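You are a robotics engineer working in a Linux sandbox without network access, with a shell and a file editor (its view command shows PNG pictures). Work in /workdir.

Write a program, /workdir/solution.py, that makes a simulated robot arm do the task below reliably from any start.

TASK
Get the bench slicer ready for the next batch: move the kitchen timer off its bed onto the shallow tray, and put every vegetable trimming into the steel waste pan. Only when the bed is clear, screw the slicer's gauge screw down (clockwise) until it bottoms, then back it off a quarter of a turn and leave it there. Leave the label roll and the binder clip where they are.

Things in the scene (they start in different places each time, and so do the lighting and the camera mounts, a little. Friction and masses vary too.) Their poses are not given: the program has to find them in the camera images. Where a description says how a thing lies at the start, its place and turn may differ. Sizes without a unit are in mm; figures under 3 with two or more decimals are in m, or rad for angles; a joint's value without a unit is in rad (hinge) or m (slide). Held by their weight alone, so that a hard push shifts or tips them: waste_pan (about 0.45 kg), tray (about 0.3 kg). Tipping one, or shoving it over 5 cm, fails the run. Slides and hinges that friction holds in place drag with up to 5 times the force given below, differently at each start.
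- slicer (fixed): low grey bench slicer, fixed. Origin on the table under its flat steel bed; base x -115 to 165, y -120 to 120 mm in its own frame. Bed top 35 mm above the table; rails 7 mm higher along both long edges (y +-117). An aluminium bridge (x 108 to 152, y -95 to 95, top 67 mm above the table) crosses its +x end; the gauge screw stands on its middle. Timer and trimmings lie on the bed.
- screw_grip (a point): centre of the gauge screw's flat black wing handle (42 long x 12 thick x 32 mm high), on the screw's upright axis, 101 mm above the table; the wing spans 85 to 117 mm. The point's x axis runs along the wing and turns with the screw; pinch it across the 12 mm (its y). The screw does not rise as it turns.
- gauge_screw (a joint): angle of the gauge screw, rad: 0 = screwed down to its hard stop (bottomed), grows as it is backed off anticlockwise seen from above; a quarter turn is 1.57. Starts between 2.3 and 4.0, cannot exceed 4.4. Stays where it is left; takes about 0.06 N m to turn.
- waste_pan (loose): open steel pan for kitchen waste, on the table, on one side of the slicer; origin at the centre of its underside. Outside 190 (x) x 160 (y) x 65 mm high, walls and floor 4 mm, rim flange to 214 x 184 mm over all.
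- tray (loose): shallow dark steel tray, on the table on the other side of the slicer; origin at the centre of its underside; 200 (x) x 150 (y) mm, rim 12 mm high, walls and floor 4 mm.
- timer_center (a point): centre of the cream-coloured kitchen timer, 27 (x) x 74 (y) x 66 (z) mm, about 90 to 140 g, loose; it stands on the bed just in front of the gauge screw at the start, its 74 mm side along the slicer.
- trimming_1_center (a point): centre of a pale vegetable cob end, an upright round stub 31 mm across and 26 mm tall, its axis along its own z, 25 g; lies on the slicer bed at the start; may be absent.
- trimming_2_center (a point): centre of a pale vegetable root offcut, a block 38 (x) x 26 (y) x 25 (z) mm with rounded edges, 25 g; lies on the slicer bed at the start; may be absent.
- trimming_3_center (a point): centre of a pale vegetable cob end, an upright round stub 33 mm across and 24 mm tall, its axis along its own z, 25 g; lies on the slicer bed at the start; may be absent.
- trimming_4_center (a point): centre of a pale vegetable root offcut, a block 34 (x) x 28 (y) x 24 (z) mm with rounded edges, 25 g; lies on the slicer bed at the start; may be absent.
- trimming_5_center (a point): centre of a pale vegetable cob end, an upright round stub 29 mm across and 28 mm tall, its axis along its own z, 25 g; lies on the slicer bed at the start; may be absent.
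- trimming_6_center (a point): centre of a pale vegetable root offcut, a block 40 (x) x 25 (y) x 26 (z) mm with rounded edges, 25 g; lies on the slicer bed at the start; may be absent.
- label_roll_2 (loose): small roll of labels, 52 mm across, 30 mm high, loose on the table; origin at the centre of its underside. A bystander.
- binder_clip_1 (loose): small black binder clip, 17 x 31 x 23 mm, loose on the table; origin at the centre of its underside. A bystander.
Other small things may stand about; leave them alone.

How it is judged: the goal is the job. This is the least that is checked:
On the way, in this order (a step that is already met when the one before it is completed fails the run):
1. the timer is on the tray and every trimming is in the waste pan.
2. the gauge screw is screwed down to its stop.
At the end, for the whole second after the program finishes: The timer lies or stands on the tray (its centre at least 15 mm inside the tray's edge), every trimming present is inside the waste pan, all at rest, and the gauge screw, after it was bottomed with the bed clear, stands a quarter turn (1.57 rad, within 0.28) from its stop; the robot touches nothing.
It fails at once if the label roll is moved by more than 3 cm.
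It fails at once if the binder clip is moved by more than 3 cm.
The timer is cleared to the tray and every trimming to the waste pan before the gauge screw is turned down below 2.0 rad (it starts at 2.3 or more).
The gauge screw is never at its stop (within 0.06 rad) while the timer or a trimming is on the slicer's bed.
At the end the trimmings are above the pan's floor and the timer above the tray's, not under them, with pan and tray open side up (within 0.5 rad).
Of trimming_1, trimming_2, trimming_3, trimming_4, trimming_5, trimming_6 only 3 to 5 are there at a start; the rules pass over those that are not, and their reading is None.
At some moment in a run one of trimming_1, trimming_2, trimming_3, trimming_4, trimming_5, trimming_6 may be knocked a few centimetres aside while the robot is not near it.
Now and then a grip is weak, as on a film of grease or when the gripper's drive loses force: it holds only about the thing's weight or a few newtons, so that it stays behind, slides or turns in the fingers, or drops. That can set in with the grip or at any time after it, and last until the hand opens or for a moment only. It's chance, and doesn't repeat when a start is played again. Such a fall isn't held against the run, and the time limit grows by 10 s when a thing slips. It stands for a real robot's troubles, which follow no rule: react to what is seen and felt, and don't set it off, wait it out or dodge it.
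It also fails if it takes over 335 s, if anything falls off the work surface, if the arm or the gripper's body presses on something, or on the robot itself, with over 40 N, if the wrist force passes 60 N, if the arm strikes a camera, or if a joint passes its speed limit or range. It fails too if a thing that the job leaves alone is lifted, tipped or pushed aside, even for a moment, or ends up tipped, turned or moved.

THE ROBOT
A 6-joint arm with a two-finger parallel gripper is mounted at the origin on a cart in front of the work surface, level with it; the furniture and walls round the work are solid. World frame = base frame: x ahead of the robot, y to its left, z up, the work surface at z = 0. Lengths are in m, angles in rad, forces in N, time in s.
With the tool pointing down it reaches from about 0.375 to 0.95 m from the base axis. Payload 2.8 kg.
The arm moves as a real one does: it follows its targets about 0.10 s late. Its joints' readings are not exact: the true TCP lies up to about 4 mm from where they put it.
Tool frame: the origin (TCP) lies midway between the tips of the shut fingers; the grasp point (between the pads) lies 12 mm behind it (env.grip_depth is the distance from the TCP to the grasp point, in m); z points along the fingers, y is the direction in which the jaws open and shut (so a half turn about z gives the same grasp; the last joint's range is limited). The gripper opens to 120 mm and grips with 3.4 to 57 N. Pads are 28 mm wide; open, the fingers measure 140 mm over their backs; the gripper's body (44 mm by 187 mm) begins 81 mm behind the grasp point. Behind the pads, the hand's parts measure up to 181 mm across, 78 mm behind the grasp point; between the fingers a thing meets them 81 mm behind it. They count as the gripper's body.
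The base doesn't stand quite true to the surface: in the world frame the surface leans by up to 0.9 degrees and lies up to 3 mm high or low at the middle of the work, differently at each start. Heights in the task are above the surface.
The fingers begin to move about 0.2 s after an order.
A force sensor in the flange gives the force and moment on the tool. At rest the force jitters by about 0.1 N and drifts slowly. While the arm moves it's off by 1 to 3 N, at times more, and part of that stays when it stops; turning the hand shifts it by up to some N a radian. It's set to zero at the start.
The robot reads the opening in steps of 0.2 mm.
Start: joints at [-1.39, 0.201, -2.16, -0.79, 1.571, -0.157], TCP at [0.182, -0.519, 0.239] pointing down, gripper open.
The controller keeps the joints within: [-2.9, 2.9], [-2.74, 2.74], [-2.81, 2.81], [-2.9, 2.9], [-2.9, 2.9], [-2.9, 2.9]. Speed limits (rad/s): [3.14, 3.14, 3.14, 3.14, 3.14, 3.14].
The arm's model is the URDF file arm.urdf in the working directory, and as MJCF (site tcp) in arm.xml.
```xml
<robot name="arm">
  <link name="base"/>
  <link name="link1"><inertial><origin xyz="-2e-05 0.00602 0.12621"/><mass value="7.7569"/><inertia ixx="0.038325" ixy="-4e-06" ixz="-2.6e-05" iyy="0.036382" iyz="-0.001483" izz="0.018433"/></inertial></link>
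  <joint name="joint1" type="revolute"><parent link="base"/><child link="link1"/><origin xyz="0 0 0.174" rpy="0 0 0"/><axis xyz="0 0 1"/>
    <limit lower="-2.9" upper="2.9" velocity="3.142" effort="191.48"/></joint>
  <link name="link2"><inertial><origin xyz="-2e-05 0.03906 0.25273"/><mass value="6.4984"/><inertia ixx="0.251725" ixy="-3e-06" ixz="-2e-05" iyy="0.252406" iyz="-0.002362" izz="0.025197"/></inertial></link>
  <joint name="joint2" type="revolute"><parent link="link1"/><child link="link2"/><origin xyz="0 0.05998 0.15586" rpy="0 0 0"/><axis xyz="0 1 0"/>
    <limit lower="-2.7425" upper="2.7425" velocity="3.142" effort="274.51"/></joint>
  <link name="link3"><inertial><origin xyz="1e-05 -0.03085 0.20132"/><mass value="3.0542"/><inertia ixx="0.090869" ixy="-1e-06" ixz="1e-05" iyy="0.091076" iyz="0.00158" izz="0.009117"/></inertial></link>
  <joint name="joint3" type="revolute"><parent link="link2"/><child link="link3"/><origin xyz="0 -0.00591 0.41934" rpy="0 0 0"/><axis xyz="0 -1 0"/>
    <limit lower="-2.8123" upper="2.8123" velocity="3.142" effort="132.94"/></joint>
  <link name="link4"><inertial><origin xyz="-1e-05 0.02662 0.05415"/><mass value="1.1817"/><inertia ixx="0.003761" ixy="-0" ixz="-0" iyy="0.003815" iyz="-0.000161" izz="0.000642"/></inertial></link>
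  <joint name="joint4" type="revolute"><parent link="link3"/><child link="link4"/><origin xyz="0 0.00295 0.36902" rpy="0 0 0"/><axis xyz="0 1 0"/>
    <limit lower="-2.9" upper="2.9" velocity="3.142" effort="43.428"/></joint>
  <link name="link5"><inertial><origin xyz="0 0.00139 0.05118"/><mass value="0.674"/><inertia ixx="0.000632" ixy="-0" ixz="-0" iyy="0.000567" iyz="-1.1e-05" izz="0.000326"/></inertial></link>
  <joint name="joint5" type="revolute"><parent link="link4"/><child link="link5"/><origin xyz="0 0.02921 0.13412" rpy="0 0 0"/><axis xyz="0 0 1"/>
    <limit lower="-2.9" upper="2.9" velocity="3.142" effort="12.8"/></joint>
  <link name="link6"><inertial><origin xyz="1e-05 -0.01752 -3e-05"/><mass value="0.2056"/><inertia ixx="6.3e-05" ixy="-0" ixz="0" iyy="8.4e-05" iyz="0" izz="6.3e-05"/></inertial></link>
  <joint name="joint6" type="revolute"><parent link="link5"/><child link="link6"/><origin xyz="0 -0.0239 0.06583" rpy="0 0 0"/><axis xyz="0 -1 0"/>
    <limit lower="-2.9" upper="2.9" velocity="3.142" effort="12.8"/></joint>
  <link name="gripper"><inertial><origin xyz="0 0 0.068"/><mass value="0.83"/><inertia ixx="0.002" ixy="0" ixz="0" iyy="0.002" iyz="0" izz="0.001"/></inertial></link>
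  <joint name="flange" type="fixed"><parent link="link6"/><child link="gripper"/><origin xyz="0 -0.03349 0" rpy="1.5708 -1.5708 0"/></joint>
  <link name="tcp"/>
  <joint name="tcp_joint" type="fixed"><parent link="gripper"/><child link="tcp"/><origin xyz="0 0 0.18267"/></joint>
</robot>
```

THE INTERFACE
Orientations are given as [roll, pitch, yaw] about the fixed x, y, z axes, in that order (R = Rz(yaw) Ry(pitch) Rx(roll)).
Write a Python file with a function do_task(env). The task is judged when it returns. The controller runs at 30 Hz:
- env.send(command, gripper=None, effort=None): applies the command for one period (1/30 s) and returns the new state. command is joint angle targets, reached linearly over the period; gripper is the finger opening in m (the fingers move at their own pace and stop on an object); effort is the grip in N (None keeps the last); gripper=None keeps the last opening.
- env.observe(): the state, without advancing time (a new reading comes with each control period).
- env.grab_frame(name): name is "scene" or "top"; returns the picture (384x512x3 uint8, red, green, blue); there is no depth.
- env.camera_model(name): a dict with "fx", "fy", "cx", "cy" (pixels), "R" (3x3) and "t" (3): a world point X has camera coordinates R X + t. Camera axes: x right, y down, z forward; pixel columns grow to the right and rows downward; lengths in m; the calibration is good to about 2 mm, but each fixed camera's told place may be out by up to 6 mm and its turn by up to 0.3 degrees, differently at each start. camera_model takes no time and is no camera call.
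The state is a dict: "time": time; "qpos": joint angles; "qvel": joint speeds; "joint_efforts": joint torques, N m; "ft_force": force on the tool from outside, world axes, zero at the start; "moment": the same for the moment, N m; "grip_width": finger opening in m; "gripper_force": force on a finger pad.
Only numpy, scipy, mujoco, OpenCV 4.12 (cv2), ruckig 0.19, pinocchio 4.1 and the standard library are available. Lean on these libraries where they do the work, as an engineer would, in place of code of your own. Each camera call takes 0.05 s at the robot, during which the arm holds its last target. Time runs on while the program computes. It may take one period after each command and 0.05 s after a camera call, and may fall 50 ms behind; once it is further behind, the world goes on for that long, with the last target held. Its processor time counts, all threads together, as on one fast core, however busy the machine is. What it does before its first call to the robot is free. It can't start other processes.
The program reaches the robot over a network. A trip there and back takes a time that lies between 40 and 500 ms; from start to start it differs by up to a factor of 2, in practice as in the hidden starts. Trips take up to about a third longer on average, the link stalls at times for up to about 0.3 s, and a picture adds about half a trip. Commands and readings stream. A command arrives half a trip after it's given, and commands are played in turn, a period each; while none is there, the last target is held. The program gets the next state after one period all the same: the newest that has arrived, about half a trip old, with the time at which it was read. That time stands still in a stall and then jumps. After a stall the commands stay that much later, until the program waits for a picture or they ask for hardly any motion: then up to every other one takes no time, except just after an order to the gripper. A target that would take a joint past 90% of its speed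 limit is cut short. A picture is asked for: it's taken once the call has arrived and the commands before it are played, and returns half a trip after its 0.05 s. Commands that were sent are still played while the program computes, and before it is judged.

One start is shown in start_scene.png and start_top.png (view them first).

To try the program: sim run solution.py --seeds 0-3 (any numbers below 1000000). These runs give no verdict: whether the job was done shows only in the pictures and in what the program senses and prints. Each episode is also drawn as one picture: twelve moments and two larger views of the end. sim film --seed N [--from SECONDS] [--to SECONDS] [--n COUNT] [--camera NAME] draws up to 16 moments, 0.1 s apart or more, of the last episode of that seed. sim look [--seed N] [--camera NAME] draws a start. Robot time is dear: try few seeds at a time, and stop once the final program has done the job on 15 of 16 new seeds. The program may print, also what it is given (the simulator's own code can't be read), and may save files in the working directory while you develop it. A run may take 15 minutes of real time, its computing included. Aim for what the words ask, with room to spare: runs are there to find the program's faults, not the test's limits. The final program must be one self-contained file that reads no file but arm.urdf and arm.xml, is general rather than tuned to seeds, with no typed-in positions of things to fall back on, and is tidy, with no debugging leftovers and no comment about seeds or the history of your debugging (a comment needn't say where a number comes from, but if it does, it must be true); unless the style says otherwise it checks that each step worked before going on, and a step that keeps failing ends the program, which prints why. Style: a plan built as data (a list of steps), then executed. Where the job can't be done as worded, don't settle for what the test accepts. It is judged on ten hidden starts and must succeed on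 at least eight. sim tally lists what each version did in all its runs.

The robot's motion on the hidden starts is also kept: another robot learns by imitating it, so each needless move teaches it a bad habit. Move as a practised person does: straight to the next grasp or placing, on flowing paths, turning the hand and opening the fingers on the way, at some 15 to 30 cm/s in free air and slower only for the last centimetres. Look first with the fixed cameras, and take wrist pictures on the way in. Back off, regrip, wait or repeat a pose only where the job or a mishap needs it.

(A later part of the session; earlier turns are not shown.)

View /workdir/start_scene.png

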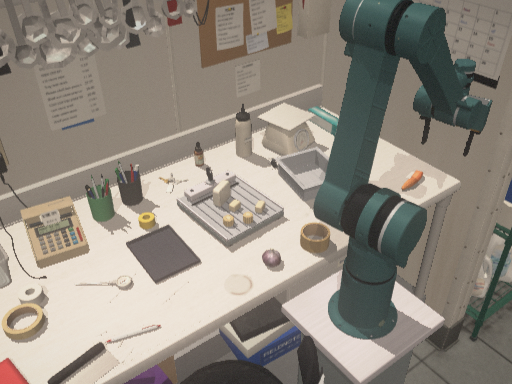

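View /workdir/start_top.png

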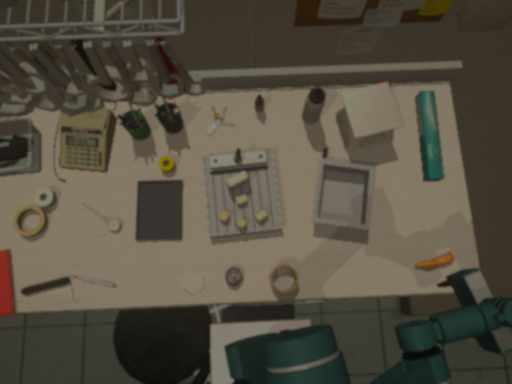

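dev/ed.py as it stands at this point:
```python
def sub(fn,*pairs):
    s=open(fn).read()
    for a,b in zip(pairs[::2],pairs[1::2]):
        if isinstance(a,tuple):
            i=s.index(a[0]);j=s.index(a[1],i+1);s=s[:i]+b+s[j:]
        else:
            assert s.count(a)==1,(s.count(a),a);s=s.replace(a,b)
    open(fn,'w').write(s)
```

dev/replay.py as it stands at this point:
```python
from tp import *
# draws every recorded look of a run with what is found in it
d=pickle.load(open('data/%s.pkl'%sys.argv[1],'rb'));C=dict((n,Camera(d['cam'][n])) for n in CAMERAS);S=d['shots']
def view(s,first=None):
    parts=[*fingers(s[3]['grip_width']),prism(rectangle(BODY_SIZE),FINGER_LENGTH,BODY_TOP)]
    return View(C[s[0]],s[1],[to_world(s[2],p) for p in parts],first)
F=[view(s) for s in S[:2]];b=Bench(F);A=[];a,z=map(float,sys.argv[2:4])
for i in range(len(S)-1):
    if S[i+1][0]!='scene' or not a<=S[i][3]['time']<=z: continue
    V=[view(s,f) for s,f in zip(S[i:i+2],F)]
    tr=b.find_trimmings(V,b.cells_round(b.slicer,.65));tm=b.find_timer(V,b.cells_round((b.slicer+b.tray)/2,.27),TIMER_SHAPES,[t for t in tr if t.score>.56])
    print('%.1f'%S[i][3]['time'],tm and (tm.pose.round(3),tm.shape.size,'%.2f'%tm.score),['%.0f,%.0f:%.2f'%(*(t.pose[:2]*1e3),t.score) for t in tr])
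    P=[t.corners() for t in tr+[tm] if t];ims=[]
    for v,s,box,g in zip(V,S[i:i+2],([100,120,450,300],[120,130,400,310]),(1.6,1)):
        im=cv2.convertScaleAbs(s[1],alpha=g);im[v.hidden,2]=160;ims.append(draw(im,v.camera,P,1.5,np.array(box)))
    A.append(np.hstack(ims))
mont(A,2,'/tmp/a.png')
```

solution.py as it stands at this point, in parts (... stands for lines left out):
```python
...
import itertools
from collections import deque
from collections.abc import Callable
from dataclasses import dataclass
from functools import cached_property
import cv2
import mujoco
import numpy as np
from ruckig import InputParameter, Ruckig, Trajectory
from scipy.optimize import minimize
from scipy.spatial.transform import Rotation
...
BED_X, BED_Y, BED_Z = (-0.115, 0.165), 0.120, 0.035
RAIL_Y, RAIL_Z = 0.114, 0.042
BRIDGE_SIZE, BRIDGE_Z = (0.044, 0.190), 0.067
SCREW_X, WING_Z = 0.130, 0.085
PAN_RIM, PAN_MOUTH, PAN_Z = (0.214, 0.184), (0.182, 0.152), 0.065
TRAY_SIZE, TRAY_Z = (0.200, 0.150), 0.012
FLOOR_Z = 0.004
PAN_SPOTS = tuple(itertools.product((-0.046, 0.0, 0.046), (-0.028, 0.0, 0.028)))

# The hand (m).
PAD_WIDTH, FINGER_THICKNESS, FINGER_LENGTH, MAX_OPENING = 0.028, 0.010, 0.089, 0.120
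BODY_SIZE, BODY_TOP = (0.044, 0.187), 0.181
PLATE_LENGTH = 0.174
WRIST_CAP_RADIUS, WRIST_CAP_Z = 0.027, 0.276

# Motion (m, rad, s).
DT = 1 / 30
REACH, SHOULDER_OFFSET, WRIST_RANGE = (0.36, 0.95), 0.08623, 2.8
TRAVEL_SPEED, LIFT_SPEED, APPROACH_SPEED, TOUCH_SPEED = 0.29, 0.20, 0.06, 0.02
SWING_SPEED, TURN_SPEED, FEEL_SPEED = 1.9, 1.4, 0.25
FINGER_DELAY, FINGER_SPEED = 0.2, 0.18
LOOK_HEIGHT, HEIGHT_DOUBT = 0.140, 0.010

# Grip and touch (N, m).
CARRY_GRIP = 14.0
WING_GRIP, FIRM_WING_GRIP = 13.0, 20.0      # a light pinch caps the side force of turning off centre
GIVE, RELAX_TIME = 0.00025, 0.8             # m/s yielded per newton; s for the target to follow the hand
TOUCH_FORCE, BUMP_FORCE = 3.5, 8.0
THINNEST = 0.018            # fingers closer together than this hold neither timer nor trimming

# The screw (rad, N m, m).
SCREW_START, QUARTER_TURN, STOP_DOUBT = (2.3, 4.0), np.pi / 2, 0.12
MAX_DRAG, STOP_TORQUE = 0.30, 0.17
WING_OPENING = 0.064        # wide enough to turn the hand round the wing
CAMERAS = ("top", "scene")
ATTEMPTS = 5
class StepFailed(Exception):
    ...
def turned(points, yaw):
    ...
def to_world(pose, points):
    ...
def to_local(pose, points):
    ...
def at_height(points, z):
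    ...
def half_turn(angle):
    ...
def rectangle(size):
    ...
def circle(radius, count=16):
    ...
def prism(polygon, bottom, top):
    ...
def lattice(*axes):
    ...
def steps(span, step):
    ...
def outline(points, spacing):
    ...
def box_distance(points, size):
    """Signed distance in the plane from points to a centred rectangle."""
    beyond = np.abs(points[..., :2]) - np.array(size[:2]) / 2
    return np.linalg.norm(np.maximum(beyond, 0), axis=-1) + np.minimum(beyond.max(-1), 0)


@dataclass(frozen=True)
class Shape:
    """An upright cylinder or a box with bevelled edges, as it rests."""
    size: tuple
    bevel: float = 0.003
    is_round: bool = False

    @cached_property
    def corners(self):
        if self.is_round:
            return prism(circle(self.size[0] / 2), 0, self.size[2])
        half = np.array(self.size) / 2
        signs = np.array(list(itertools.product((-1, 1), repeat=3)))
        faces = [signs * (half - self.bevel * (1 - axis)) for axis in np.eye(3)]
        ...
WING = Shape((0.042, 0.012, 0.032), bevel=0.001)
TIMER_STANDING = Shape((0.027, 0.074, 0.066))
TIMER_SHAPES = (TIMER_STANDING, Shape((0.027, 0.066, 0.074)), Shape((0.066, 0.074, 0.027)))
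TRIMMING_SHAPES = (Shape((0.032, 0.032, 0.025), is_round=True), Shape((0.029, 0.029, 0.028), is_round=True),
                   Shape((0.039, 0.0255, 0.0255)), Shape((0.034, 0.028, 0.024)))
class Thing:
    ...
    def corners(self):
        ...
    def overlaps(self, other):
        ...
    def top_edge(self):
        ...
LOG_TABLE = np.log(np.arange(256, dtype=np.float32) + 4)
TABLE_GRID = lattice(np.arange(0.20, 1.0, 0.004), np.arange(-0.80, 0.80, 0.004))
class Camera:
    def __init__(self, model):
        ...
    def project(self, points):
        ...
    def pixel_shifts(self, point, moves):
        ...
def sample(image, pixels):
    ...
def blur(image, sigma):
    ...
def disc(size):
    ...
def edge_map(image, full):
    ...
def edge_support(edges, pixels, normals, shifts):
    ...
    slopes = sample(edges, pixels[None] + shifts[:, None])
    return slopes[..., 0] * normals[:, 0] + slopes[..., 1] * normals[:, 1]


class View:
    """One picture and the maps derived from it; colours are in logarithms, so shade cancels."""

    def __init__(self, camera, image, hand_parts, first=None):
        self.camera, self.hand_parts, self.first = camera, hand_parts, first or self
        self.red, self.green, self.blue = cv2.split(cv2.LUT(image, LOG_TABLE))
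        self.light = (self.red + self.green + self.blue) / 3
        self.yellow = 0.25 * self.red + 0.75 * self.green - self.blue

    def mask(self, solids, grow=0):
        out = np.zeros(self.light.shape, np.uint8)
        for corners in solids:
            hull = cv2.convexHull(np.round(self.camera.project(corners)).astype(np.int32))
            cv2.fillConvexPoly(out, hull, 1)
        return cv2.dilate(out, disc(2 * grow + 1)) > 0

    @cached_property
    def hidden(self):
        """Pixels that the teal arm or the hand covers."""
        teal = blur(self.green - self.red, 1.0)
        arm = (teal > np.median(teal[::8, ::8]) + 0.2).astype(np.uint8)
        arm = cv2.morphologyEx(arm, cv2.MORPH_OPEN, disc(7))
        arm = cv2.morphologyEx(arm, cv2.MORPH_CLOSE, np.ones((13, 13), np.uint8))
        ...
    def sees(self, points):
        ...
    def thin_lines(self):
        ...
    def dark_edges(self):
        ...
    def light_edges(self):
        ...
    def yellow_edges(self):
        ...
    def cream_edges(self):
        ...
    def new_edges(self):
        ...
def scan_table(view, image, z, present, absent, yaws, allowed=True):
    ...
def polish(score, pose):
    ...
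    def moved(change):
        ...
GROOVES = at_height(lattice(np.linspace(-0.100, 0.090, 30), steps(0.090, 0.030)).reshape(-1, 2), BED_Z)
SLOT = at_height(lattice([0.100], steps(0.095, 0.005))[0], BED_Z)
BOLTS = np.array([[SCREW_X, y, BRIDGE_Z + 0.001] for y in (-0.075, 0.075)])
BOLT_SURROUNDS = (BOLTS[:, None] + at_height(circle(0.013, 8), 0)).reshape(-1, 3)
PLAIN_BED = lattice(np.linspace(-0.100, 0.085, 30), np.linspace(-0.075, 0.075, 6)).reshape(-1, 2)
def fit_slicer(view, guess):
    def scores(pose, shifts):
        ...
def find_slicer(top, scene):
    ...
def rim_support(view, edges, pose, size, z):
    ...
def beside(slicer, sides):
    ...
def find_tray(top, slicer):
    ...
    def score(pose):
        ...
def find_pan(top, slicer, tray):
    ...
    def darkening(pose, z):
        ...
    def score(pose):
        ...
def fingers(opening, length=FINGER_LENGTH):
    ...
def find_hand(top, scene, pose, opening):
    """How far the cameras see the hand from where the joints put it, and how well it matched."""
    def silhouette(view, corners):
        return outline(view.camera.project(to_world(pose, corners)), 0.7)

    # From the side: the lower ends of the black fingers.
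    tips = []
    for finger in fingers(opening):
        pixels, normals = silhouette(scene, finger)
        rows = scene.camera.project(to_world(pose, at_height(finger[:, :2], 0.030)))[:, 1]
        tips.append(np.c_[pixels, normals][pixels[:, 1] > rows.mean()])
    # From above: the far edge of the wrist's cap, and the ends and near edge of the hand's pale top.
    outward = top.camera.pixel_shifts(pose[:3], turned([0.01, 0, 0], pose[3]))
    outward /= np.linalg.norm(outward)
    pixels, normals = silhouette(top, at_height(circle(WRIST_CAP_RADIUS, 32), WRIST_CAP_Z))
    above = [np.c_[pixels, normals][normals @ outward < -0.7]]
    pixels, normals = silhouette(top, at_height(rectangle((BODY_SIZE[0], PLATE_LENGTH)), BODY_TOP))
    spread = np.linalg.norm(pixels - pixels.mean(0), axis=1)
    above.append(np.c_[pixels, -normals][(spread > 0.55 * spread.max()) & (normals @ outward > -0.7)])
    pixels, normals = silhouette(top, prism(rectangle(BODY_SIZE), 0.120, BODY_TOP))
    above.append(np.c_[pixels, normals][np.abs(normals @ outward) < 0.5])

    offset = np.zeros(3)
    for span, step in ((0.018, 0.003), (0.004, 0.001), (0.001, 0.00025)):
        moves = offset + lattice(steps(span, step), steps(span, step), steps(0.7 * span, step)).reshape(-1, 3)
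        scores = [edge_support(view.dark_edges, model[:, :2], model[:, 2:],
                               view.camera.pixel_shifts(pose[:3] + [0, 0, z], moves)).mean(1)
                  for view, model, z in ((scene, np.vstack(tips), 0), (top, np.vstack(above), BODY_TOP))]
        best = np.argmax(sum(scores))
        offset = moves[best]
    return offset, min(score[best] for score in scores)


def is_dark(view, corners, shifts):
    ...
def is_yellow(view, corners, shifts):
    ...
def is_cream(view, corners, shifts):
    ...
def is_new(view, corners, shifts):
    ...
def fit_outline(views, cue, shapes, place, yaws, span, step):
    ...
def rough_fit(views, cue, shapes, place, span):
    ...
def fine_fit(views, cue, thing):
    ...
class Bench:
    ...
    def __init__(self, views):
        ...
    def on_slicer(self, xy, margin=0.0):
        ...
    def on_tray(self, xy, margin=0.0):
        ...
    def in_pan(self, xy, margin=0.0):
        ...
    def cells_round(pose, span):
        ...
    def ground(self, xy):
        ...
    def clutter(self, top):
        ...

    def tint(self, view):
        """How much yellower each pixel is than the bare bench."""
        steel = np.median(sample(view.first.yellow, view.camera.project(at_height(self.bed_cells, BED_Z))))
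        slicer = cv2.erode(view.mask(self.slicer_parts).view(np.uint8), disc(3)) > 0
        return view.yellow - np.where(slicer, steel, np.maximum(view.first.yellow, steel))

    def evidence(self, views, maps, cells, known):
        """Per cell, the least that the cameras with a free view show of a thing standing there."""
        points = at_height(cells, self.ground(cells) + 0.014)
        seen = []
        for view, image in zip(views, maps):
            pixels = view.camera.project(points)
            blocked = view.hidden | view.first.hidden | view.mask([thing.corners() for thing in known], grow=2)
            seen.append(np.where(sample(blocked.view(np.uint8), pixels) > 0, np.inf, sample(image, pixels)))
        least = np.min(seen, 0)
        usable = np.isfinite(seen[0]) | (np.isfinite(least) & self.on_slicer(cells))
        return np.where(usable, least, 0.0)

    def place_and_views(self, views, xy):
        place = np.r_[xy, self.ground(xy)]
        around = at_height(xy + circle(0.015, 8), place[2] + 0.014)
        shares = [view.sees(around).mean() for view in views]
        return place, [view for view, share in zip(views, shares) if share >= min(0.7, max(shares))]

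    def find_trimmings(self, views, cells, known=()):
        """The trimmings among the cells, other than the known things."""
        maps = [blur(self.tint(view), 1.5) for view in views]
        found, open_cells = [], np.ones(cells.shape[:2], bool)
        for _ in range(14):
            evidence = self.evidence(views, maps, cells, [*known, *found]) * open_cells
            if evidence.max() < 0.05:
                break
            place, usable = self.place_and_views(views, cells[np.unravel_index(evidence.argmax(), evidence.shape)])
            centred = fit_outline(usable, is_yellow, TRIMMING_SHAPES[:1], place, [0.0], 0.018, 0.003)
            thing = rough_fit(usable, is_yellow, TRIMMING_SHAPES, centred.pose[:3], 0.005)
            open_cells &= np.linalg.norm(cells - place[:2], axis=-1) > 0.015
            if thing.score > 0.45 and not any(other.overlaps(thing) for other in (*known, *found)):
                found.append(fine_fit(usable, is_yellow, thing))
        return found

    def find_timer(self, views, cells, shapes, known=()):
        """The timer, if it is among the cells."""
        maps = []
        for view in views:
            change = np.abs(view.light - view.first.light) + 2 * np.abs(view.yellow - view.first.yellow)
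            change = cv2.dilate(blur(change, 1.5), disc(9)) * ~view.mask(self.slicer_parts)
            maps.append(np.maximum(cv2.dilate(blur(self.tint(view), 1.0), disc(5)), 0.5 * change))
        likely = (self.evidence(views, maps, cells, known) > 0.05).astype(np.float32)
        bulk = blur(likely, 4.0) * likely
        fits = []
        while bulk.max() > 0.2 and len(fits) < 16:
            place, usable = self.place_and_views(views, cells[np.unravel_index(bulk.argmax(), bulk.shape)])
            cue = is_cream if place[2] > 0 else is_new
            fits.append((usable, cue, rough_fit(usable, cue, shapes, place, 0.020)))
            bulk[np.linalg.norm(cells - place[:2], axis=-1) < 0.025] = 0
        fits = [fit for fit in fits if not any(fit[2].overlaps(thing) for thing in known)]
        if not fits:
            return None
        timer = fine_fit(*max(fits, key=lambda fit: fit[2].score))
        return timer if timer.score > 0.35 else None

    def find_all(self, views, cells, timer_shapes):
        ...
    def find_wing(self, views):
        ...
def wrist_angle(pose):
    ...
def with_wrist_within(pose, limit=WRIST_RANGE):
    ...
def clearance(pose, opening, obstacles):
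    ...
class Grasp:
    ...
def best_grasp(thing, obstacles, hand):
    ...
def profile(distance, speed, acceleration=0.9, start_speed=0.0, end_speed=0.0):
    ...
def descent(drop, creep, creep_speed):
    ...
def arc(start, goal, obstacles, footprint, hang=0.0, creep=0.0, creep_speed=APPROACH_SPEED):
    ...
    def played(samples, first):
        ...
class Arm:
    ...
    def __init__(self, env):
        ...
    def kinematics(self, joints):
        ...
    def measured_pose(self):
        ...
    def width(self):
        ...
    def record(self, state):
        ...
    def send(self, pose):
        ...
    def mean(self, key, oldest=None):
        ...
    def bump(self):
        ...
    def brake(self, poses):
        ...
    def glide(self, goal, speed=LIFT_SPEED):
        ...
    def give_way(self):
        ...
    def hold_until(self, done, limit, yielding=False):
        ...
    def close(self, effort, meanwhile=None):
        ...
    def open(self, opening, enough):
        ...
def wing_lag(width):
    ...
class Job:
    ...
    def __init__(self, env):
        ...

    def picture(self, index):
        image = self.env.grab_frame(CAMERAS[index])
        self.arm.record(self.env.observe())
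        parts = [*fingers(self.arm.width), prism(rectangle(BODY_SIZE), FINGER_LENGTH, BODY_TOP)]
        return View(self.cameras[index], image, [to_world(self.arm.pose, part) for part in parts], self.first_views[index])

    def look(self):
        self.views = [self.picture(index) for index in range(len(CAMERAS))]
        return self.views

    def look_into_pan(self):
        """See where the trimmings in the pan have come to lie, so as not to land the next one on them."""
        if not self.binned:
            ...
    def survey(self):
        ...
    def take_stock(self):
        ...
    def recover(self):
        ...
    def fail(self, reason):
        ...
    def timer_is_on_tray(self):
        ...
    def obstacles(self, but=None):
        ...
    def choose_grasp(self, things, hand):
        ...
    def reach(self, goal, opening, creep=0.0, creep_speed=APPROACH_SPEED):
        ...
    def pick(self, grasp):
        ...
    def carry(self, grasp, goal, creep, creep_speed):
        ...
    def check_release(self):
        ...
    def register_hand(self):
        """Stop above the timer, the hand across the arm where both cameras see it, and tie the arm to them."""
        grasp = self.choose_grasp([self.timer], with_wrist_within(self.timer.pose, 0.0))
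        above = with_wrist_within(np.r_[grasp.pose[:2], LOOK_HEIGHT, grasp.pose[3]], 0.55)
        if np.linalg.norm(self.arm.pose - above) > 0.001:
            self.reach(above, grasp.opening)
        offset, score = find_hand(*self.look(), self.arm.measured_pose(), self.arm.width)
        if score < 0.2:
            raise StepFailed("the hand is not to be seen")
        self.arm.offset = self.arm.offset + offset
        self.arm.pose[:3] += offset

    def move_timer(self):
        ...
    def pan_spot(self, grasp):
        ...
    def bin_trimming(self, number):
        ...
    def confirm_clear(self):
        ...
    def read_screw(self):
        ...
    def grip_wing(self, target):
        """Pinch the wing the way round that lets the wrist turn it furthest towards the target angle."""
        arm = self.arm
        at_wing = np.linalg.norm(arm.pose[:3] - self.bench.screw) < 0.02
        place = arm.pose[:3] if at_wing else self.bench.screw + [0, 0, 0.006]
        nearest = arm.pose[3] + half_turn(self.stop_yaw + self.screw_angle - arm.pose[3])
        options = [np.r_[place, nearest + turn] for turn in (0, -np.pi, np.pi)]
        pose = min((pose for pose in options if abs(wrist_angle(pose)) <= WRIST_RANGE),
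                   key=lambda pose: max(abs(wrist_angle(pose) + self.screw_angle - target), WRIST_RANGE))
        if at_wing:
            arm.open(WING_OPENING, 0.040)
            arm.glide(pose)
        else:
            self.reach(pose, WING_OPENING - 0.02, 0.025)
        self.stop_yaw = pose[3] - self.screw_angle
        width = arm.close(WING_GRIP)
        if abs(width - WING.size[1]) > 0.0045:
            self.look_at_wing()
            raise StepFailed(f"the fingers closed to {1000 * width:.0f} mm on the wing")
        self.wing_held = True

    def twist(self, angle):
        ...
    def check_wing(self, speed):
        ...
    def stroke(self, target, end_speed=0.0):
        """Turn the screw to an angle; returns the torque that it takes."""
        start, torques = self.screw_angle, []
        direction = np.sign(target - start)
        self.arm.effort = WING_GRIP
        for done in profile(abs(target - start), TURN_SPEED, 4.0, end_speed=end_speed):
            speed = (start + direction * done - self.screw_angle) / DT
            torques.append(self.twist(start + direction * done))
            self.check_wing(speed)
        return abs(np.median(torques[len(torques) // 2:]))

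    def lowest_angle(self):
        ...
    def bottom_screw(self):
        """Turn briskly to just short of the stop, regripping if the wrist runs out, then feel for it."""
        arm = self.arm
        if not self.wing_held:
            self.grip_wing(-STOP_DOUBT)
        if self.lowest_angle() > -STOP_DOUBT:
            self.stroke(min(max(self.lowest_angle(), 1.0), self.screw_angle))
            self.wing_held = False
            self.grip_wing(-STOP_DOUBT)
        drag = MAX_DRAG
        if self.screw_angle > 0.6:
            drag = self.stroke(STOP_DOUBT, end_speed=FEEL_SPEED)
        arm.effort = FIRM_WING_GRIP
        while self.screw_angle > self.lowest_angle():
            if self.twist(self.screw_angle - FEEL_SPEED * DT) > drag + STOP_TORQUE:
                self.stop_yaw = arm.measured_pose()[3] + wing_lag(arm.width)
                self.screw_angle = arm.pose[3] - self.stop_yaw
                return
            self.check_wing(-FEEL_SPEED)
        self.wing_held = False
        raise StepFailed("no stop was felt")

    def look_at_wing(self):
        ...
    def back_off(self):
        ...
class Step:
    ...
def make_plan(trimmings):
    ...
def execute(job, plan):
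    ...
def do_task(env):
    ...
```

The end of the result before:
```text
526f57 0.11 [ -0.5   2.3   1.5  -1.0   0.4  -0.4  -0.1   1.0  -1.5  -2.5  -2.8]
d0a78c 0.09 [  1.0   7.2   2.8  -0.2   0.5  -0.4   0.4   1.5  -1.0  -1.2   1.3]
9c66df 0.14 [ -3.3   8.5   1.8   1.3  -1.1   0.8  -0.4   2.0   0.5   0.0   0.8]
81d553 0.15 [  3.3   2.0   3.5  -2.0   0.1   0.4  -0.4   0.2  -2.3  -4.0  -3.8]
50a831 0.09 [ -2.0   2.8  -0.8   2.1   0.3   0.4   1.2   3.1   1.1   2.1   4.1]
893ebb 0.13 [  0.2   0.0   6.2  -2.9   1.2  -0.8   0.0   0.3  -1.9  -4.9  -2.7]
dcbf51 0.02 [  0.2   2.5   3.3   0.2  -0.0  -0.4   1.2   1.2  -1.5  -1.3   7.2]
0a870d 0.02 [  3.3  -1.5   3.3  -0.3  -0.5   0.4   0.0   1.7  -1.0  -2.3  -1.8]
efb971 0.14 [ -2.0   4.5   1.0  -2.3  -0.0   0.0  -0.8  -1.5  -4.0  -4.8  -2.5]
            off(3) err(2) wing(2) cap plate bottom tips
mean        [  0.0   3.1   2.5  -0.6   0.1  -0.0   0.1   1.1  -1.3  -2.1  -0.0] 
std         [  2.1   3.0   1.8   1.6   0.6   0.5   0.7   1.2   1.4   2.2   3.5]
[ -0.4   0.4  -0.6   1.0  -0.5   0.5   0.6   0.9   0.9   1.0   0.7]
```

```bash
cd /workdir/dev; python3 - <<'E'
from ed import sub
sub('../solution.py',"above = [np.c_[pixels, normals][normals @ outward < -0.7]]","above = [np.c_[pixels, normals][normals @ outward < -0.7]] * 2",
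("WING_GRIP, FIRM_WING_GRIP =","GIVE, RELAX"),"WING_PINCH, WING_GRIP = 11.0, 20.0          # a light first pinch caps the side force if off centre\n",
"        arm.effort = FIRM_WING_GRIP\n","","        self.arm.effort = WING_GRIP\n","",
'''        width = arm.close(WING_GRIP)
        if abs(width - WING.size[1]) > 0.0045:
            self.look_at_wing()
            raise StepFailed(f"the fingers closed to {1000 * width:.0f} mm on the wing")
        self.wing_held = True
''','''        arm.close(WING_PINCH)
        arm.effort = WING_GRIP
        self.wing_held = arm.hold_until(lambda: abs(arm.width - WING.size[1]) < 0.003, 1.2, yielding=True)
        if not self.wing_held:
            self.look_at_wing()
            raise StepFailed("the fingers did not close flat on the wing")
''',"1.9, 1.4, 0.25","2.0, 1.25, 0.25","else self.bench.screw + [0, 0, 0.006]","else (self.bench.screw + self.wing.pose[:3]) / 2 + [0, 0, 0.006]",
"\n# Motion (m",'''
# Cylinders that enclose the arm, for masking it in the pictures: body, end points in its frame, radius.
ARM_CYLINDERS = (
    ("link1", (0, 0, -0.174), (0, 0, 0.16), 0.085),
    ("link2", (0, -0.18, 0), (0, 0.095, 0), 0.085),
    ("link2", (0, 0.055, 0), (0, 0.055, 0.42), 0.065),
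    ("link3", (0, -0.09, 0), (0, 0.105, 0), 0.070),
    ("link3", (0, -0.03, 0), (0, -0.03, 0.37), 0.042),
    ("link4", (0, -0.07, 0), (0, 0.062, 0), 0.042),
    ("link4", (0, 0.029, 0), (0, 0.029, 0.20), 0.036),
    ("gripper", (0, 0, -0.10), (0, 0, 0), 0.034),
)

# Motion (m''',
("    def __init__(self, camera, image, hand_parts","        self.red"),'''    def __init__(self, camera, image, robot, first=None):
        self.camera, self.first = camera, first or self
''',("        self.red, self.green","\n    def mask"),'''        red, green, blue = cv2.split(cv2.LUT(image, LOG_TABLE))
        self.light = (red + green + blue) / 3
        self.yellow = 0.25 * red + 0.75 * green - blue
        self.hidden = self.mask(robot, grow=2)
''',("    @cached_property\n    def hidden","    def sees"),"",
("        parts = [*fingers(self.arm.width)","\n    def look(self)"),"        return View(self.cameras[index], image, self.arm.solids(), self.first_views[index])\n",
"    @property\n    def width",'''    def solids(self):
        """The corners of convex solids that enclose the robot."""
        hand = [*fingers(self.width), prism(rectangle(BODY_SIZE), FINGER_LENGTH, BODY_TOP)]
        pose = self.measured_pose()
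        solids = [to_world(pose, part) for part in hand]
        for name, start, end, radius in ARM_CYLINDERS:
            body = self.data.body(name)
            ring = circle(radius) @ np.eye(3)[np.equal(start, end)]
            solids.append(np.vstack([start + ring, end + ring]) @ body.xmat.reshape(3, 3).T + body.xpos + self.offset)
        return solids

    @property
    def width''',
("    def evidence","    def find_trimmings"),'''    def screened(self, view, points):
        """Whether the slicer or a wall of the pan stands between the camera and the points."""
        rays = -view.camera.R.T @ view.camera.t - points

        def crossing(z):
            return points[..., :2] + rays[..., :2] * (z - points[..., 2:]) / rays[..., 2:]

        by_pan = np.where(self.in_pan(points[..., :2]), ~self.in_pan(crossing(PAN_Z)),
                          self.in_pan(crossing(PAN_Z), -0.016))
        return by_pan | (points[..., 2] < BED_Z) & self.on_slicer(crossing(BED_Z))

    def evidence(self, views, maps, cells):
        """Per camera and cell, what the map shows of a thing standing there; infinite if out of sight."""
        points = at_height(cells, self.ground(cells) + 0.018)
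        layers = []
        for view, image in zip(views, maps):
            pixels = view.camera.project(points)
            blocked = sample((view.hidden | view.first.hidden).view(np.uint8), pixels) > 0
            layers.append((view, pixels, np.where(blocked | self.screened(view, points), np.inf, sample(image, pixels))))
        return layers

    def unexplained(self, layers, cells, known):
        """Per cell, the least evidence of any camera, leaving out the known things.

        Off the slicer the table's lean spoils a place taken from the slanting camera alone.
        """
        seen = [np.where(sample(view.mask([thing.corners() for thing in known], 2).view(np.uint8), pixels), np.inf, shown)
                for view, pixels, shown in layers]
        least = np.min(seen, 0)
        return np.where(np.isfinite(seen[0]) | np.isfinite(least) & self.on_slicer(cells), least, 0.0)

    def place_and_views(self, views, xy):
        """The point of the bench at xy, and the views that show a thing there best."""
        place = np.r_[xy, self.ground(xy)]
        around = at_height(xy + circle(0.018, 8), place[2] + 0.010)
        shares = [np.mean(view.sees(around) & ~self.screened(view, around)) for view in views]
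        return place, [view for view, share in zip(views, shares) if share >= min(0.8, max(shares))]

''',
"        maps = [blur(self.tint(view), 1.5) for view in views]\n","        layers = self.evidence(views, [blur(self.tint(view), 1.5) for view in views], cells)\n",
"self.evidence(views, maps, cells, [*known, *found])","self.unexplained(layers, cells, [*known, *found])",
"self.evidence(views, maps, cells, known)","self.unexplained(self.evidence(views, maps, cells), cells, known)",
"np.linalg.norm(self.arm.pose - above) > 0.001","np.linalg.norm(self.arm.pose - above) > 0.001")
sub('replay.py',("    parts=","F=["),'''    class E: observe=staticmethod(lambda:s[3])
    os.chdir('..');a=Arm(E);os.chdir('dev');a.offset=(s[2]-a.pose)[:3]
    return View(C[s[0]],s[1],a.solids(),first)
''')
E
python3 replay.py efb971 0 99
```

View /tmp/a.png

```text
0.2 (array([0.59 , 0.031, 0.035, 0.12 ]), (0.027, 0.074, 0.066), '0.71') ['473,108:0.85', '449,23:0.88', '515,79:0.65', '525,-14:0.73']
4.4 (array([0.589, 0.031, 0.035, 0.12 ]), (0.027, 0.074, 0.066), '0.71') ['476,106:0.83', '450,22:0.87', '517,78:0.58', '525,-14:0.76']
9.3 None ['472,109:0.91', '449,23:0.89', '525,-14:0.76', '514,79:0.77']
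10.8 (array([0.487, 0.283, 0.004, 0.142]), (0.027, 0.066, 0.074), '0.41') ['473,108:0.85', '449,23:0.88', '515,79:0.65', '525,-14:0.73', '814,271:0.46']
16.5 (array([0.486, 0.29 , 0.004, 0.12 ]), (0.027, 0.066, 0.074), '0.79') ['449,23:0.88', '525,-14:0.73', '515,78:0.72']
22.2 (array([0.486, 0.29 , 0.004, 0.12 ]), (0.027, 0.066, 0.074), '0.79') ['546,-284:0.92', '449,23:0.88', '515,79:0.72']
28.3 (array([0.486, 0.29 , 0.004, 0.12 ]), (0.027, 0.066, 0.074), '0.79') ['546,-284:0.92', '515,78:0.72']
33.6 (array([0.486, 0.29 , 0.004, 0.12 ]), (0.027, 0.066, 0.074), '0.79') ['460,-352:0.92', '546,-284:0.92', '459,-301:0.77', '468,55:0.75']
38.6 (array([0.486, 0.29 , 0.004, 0.12 ]), (0.027, 0.066, 0.074), '0.79') ['548,-282:0.52', '458,-356:0.50']
53.7 (array([0.488, 0.29 , 0.004, 0.142]), (0.027, 0.074, 0.066), '0.76') ['460,-352:0.92', '545,-284:0.92', '551,-335:0.77', '459,-301:0.77']
```

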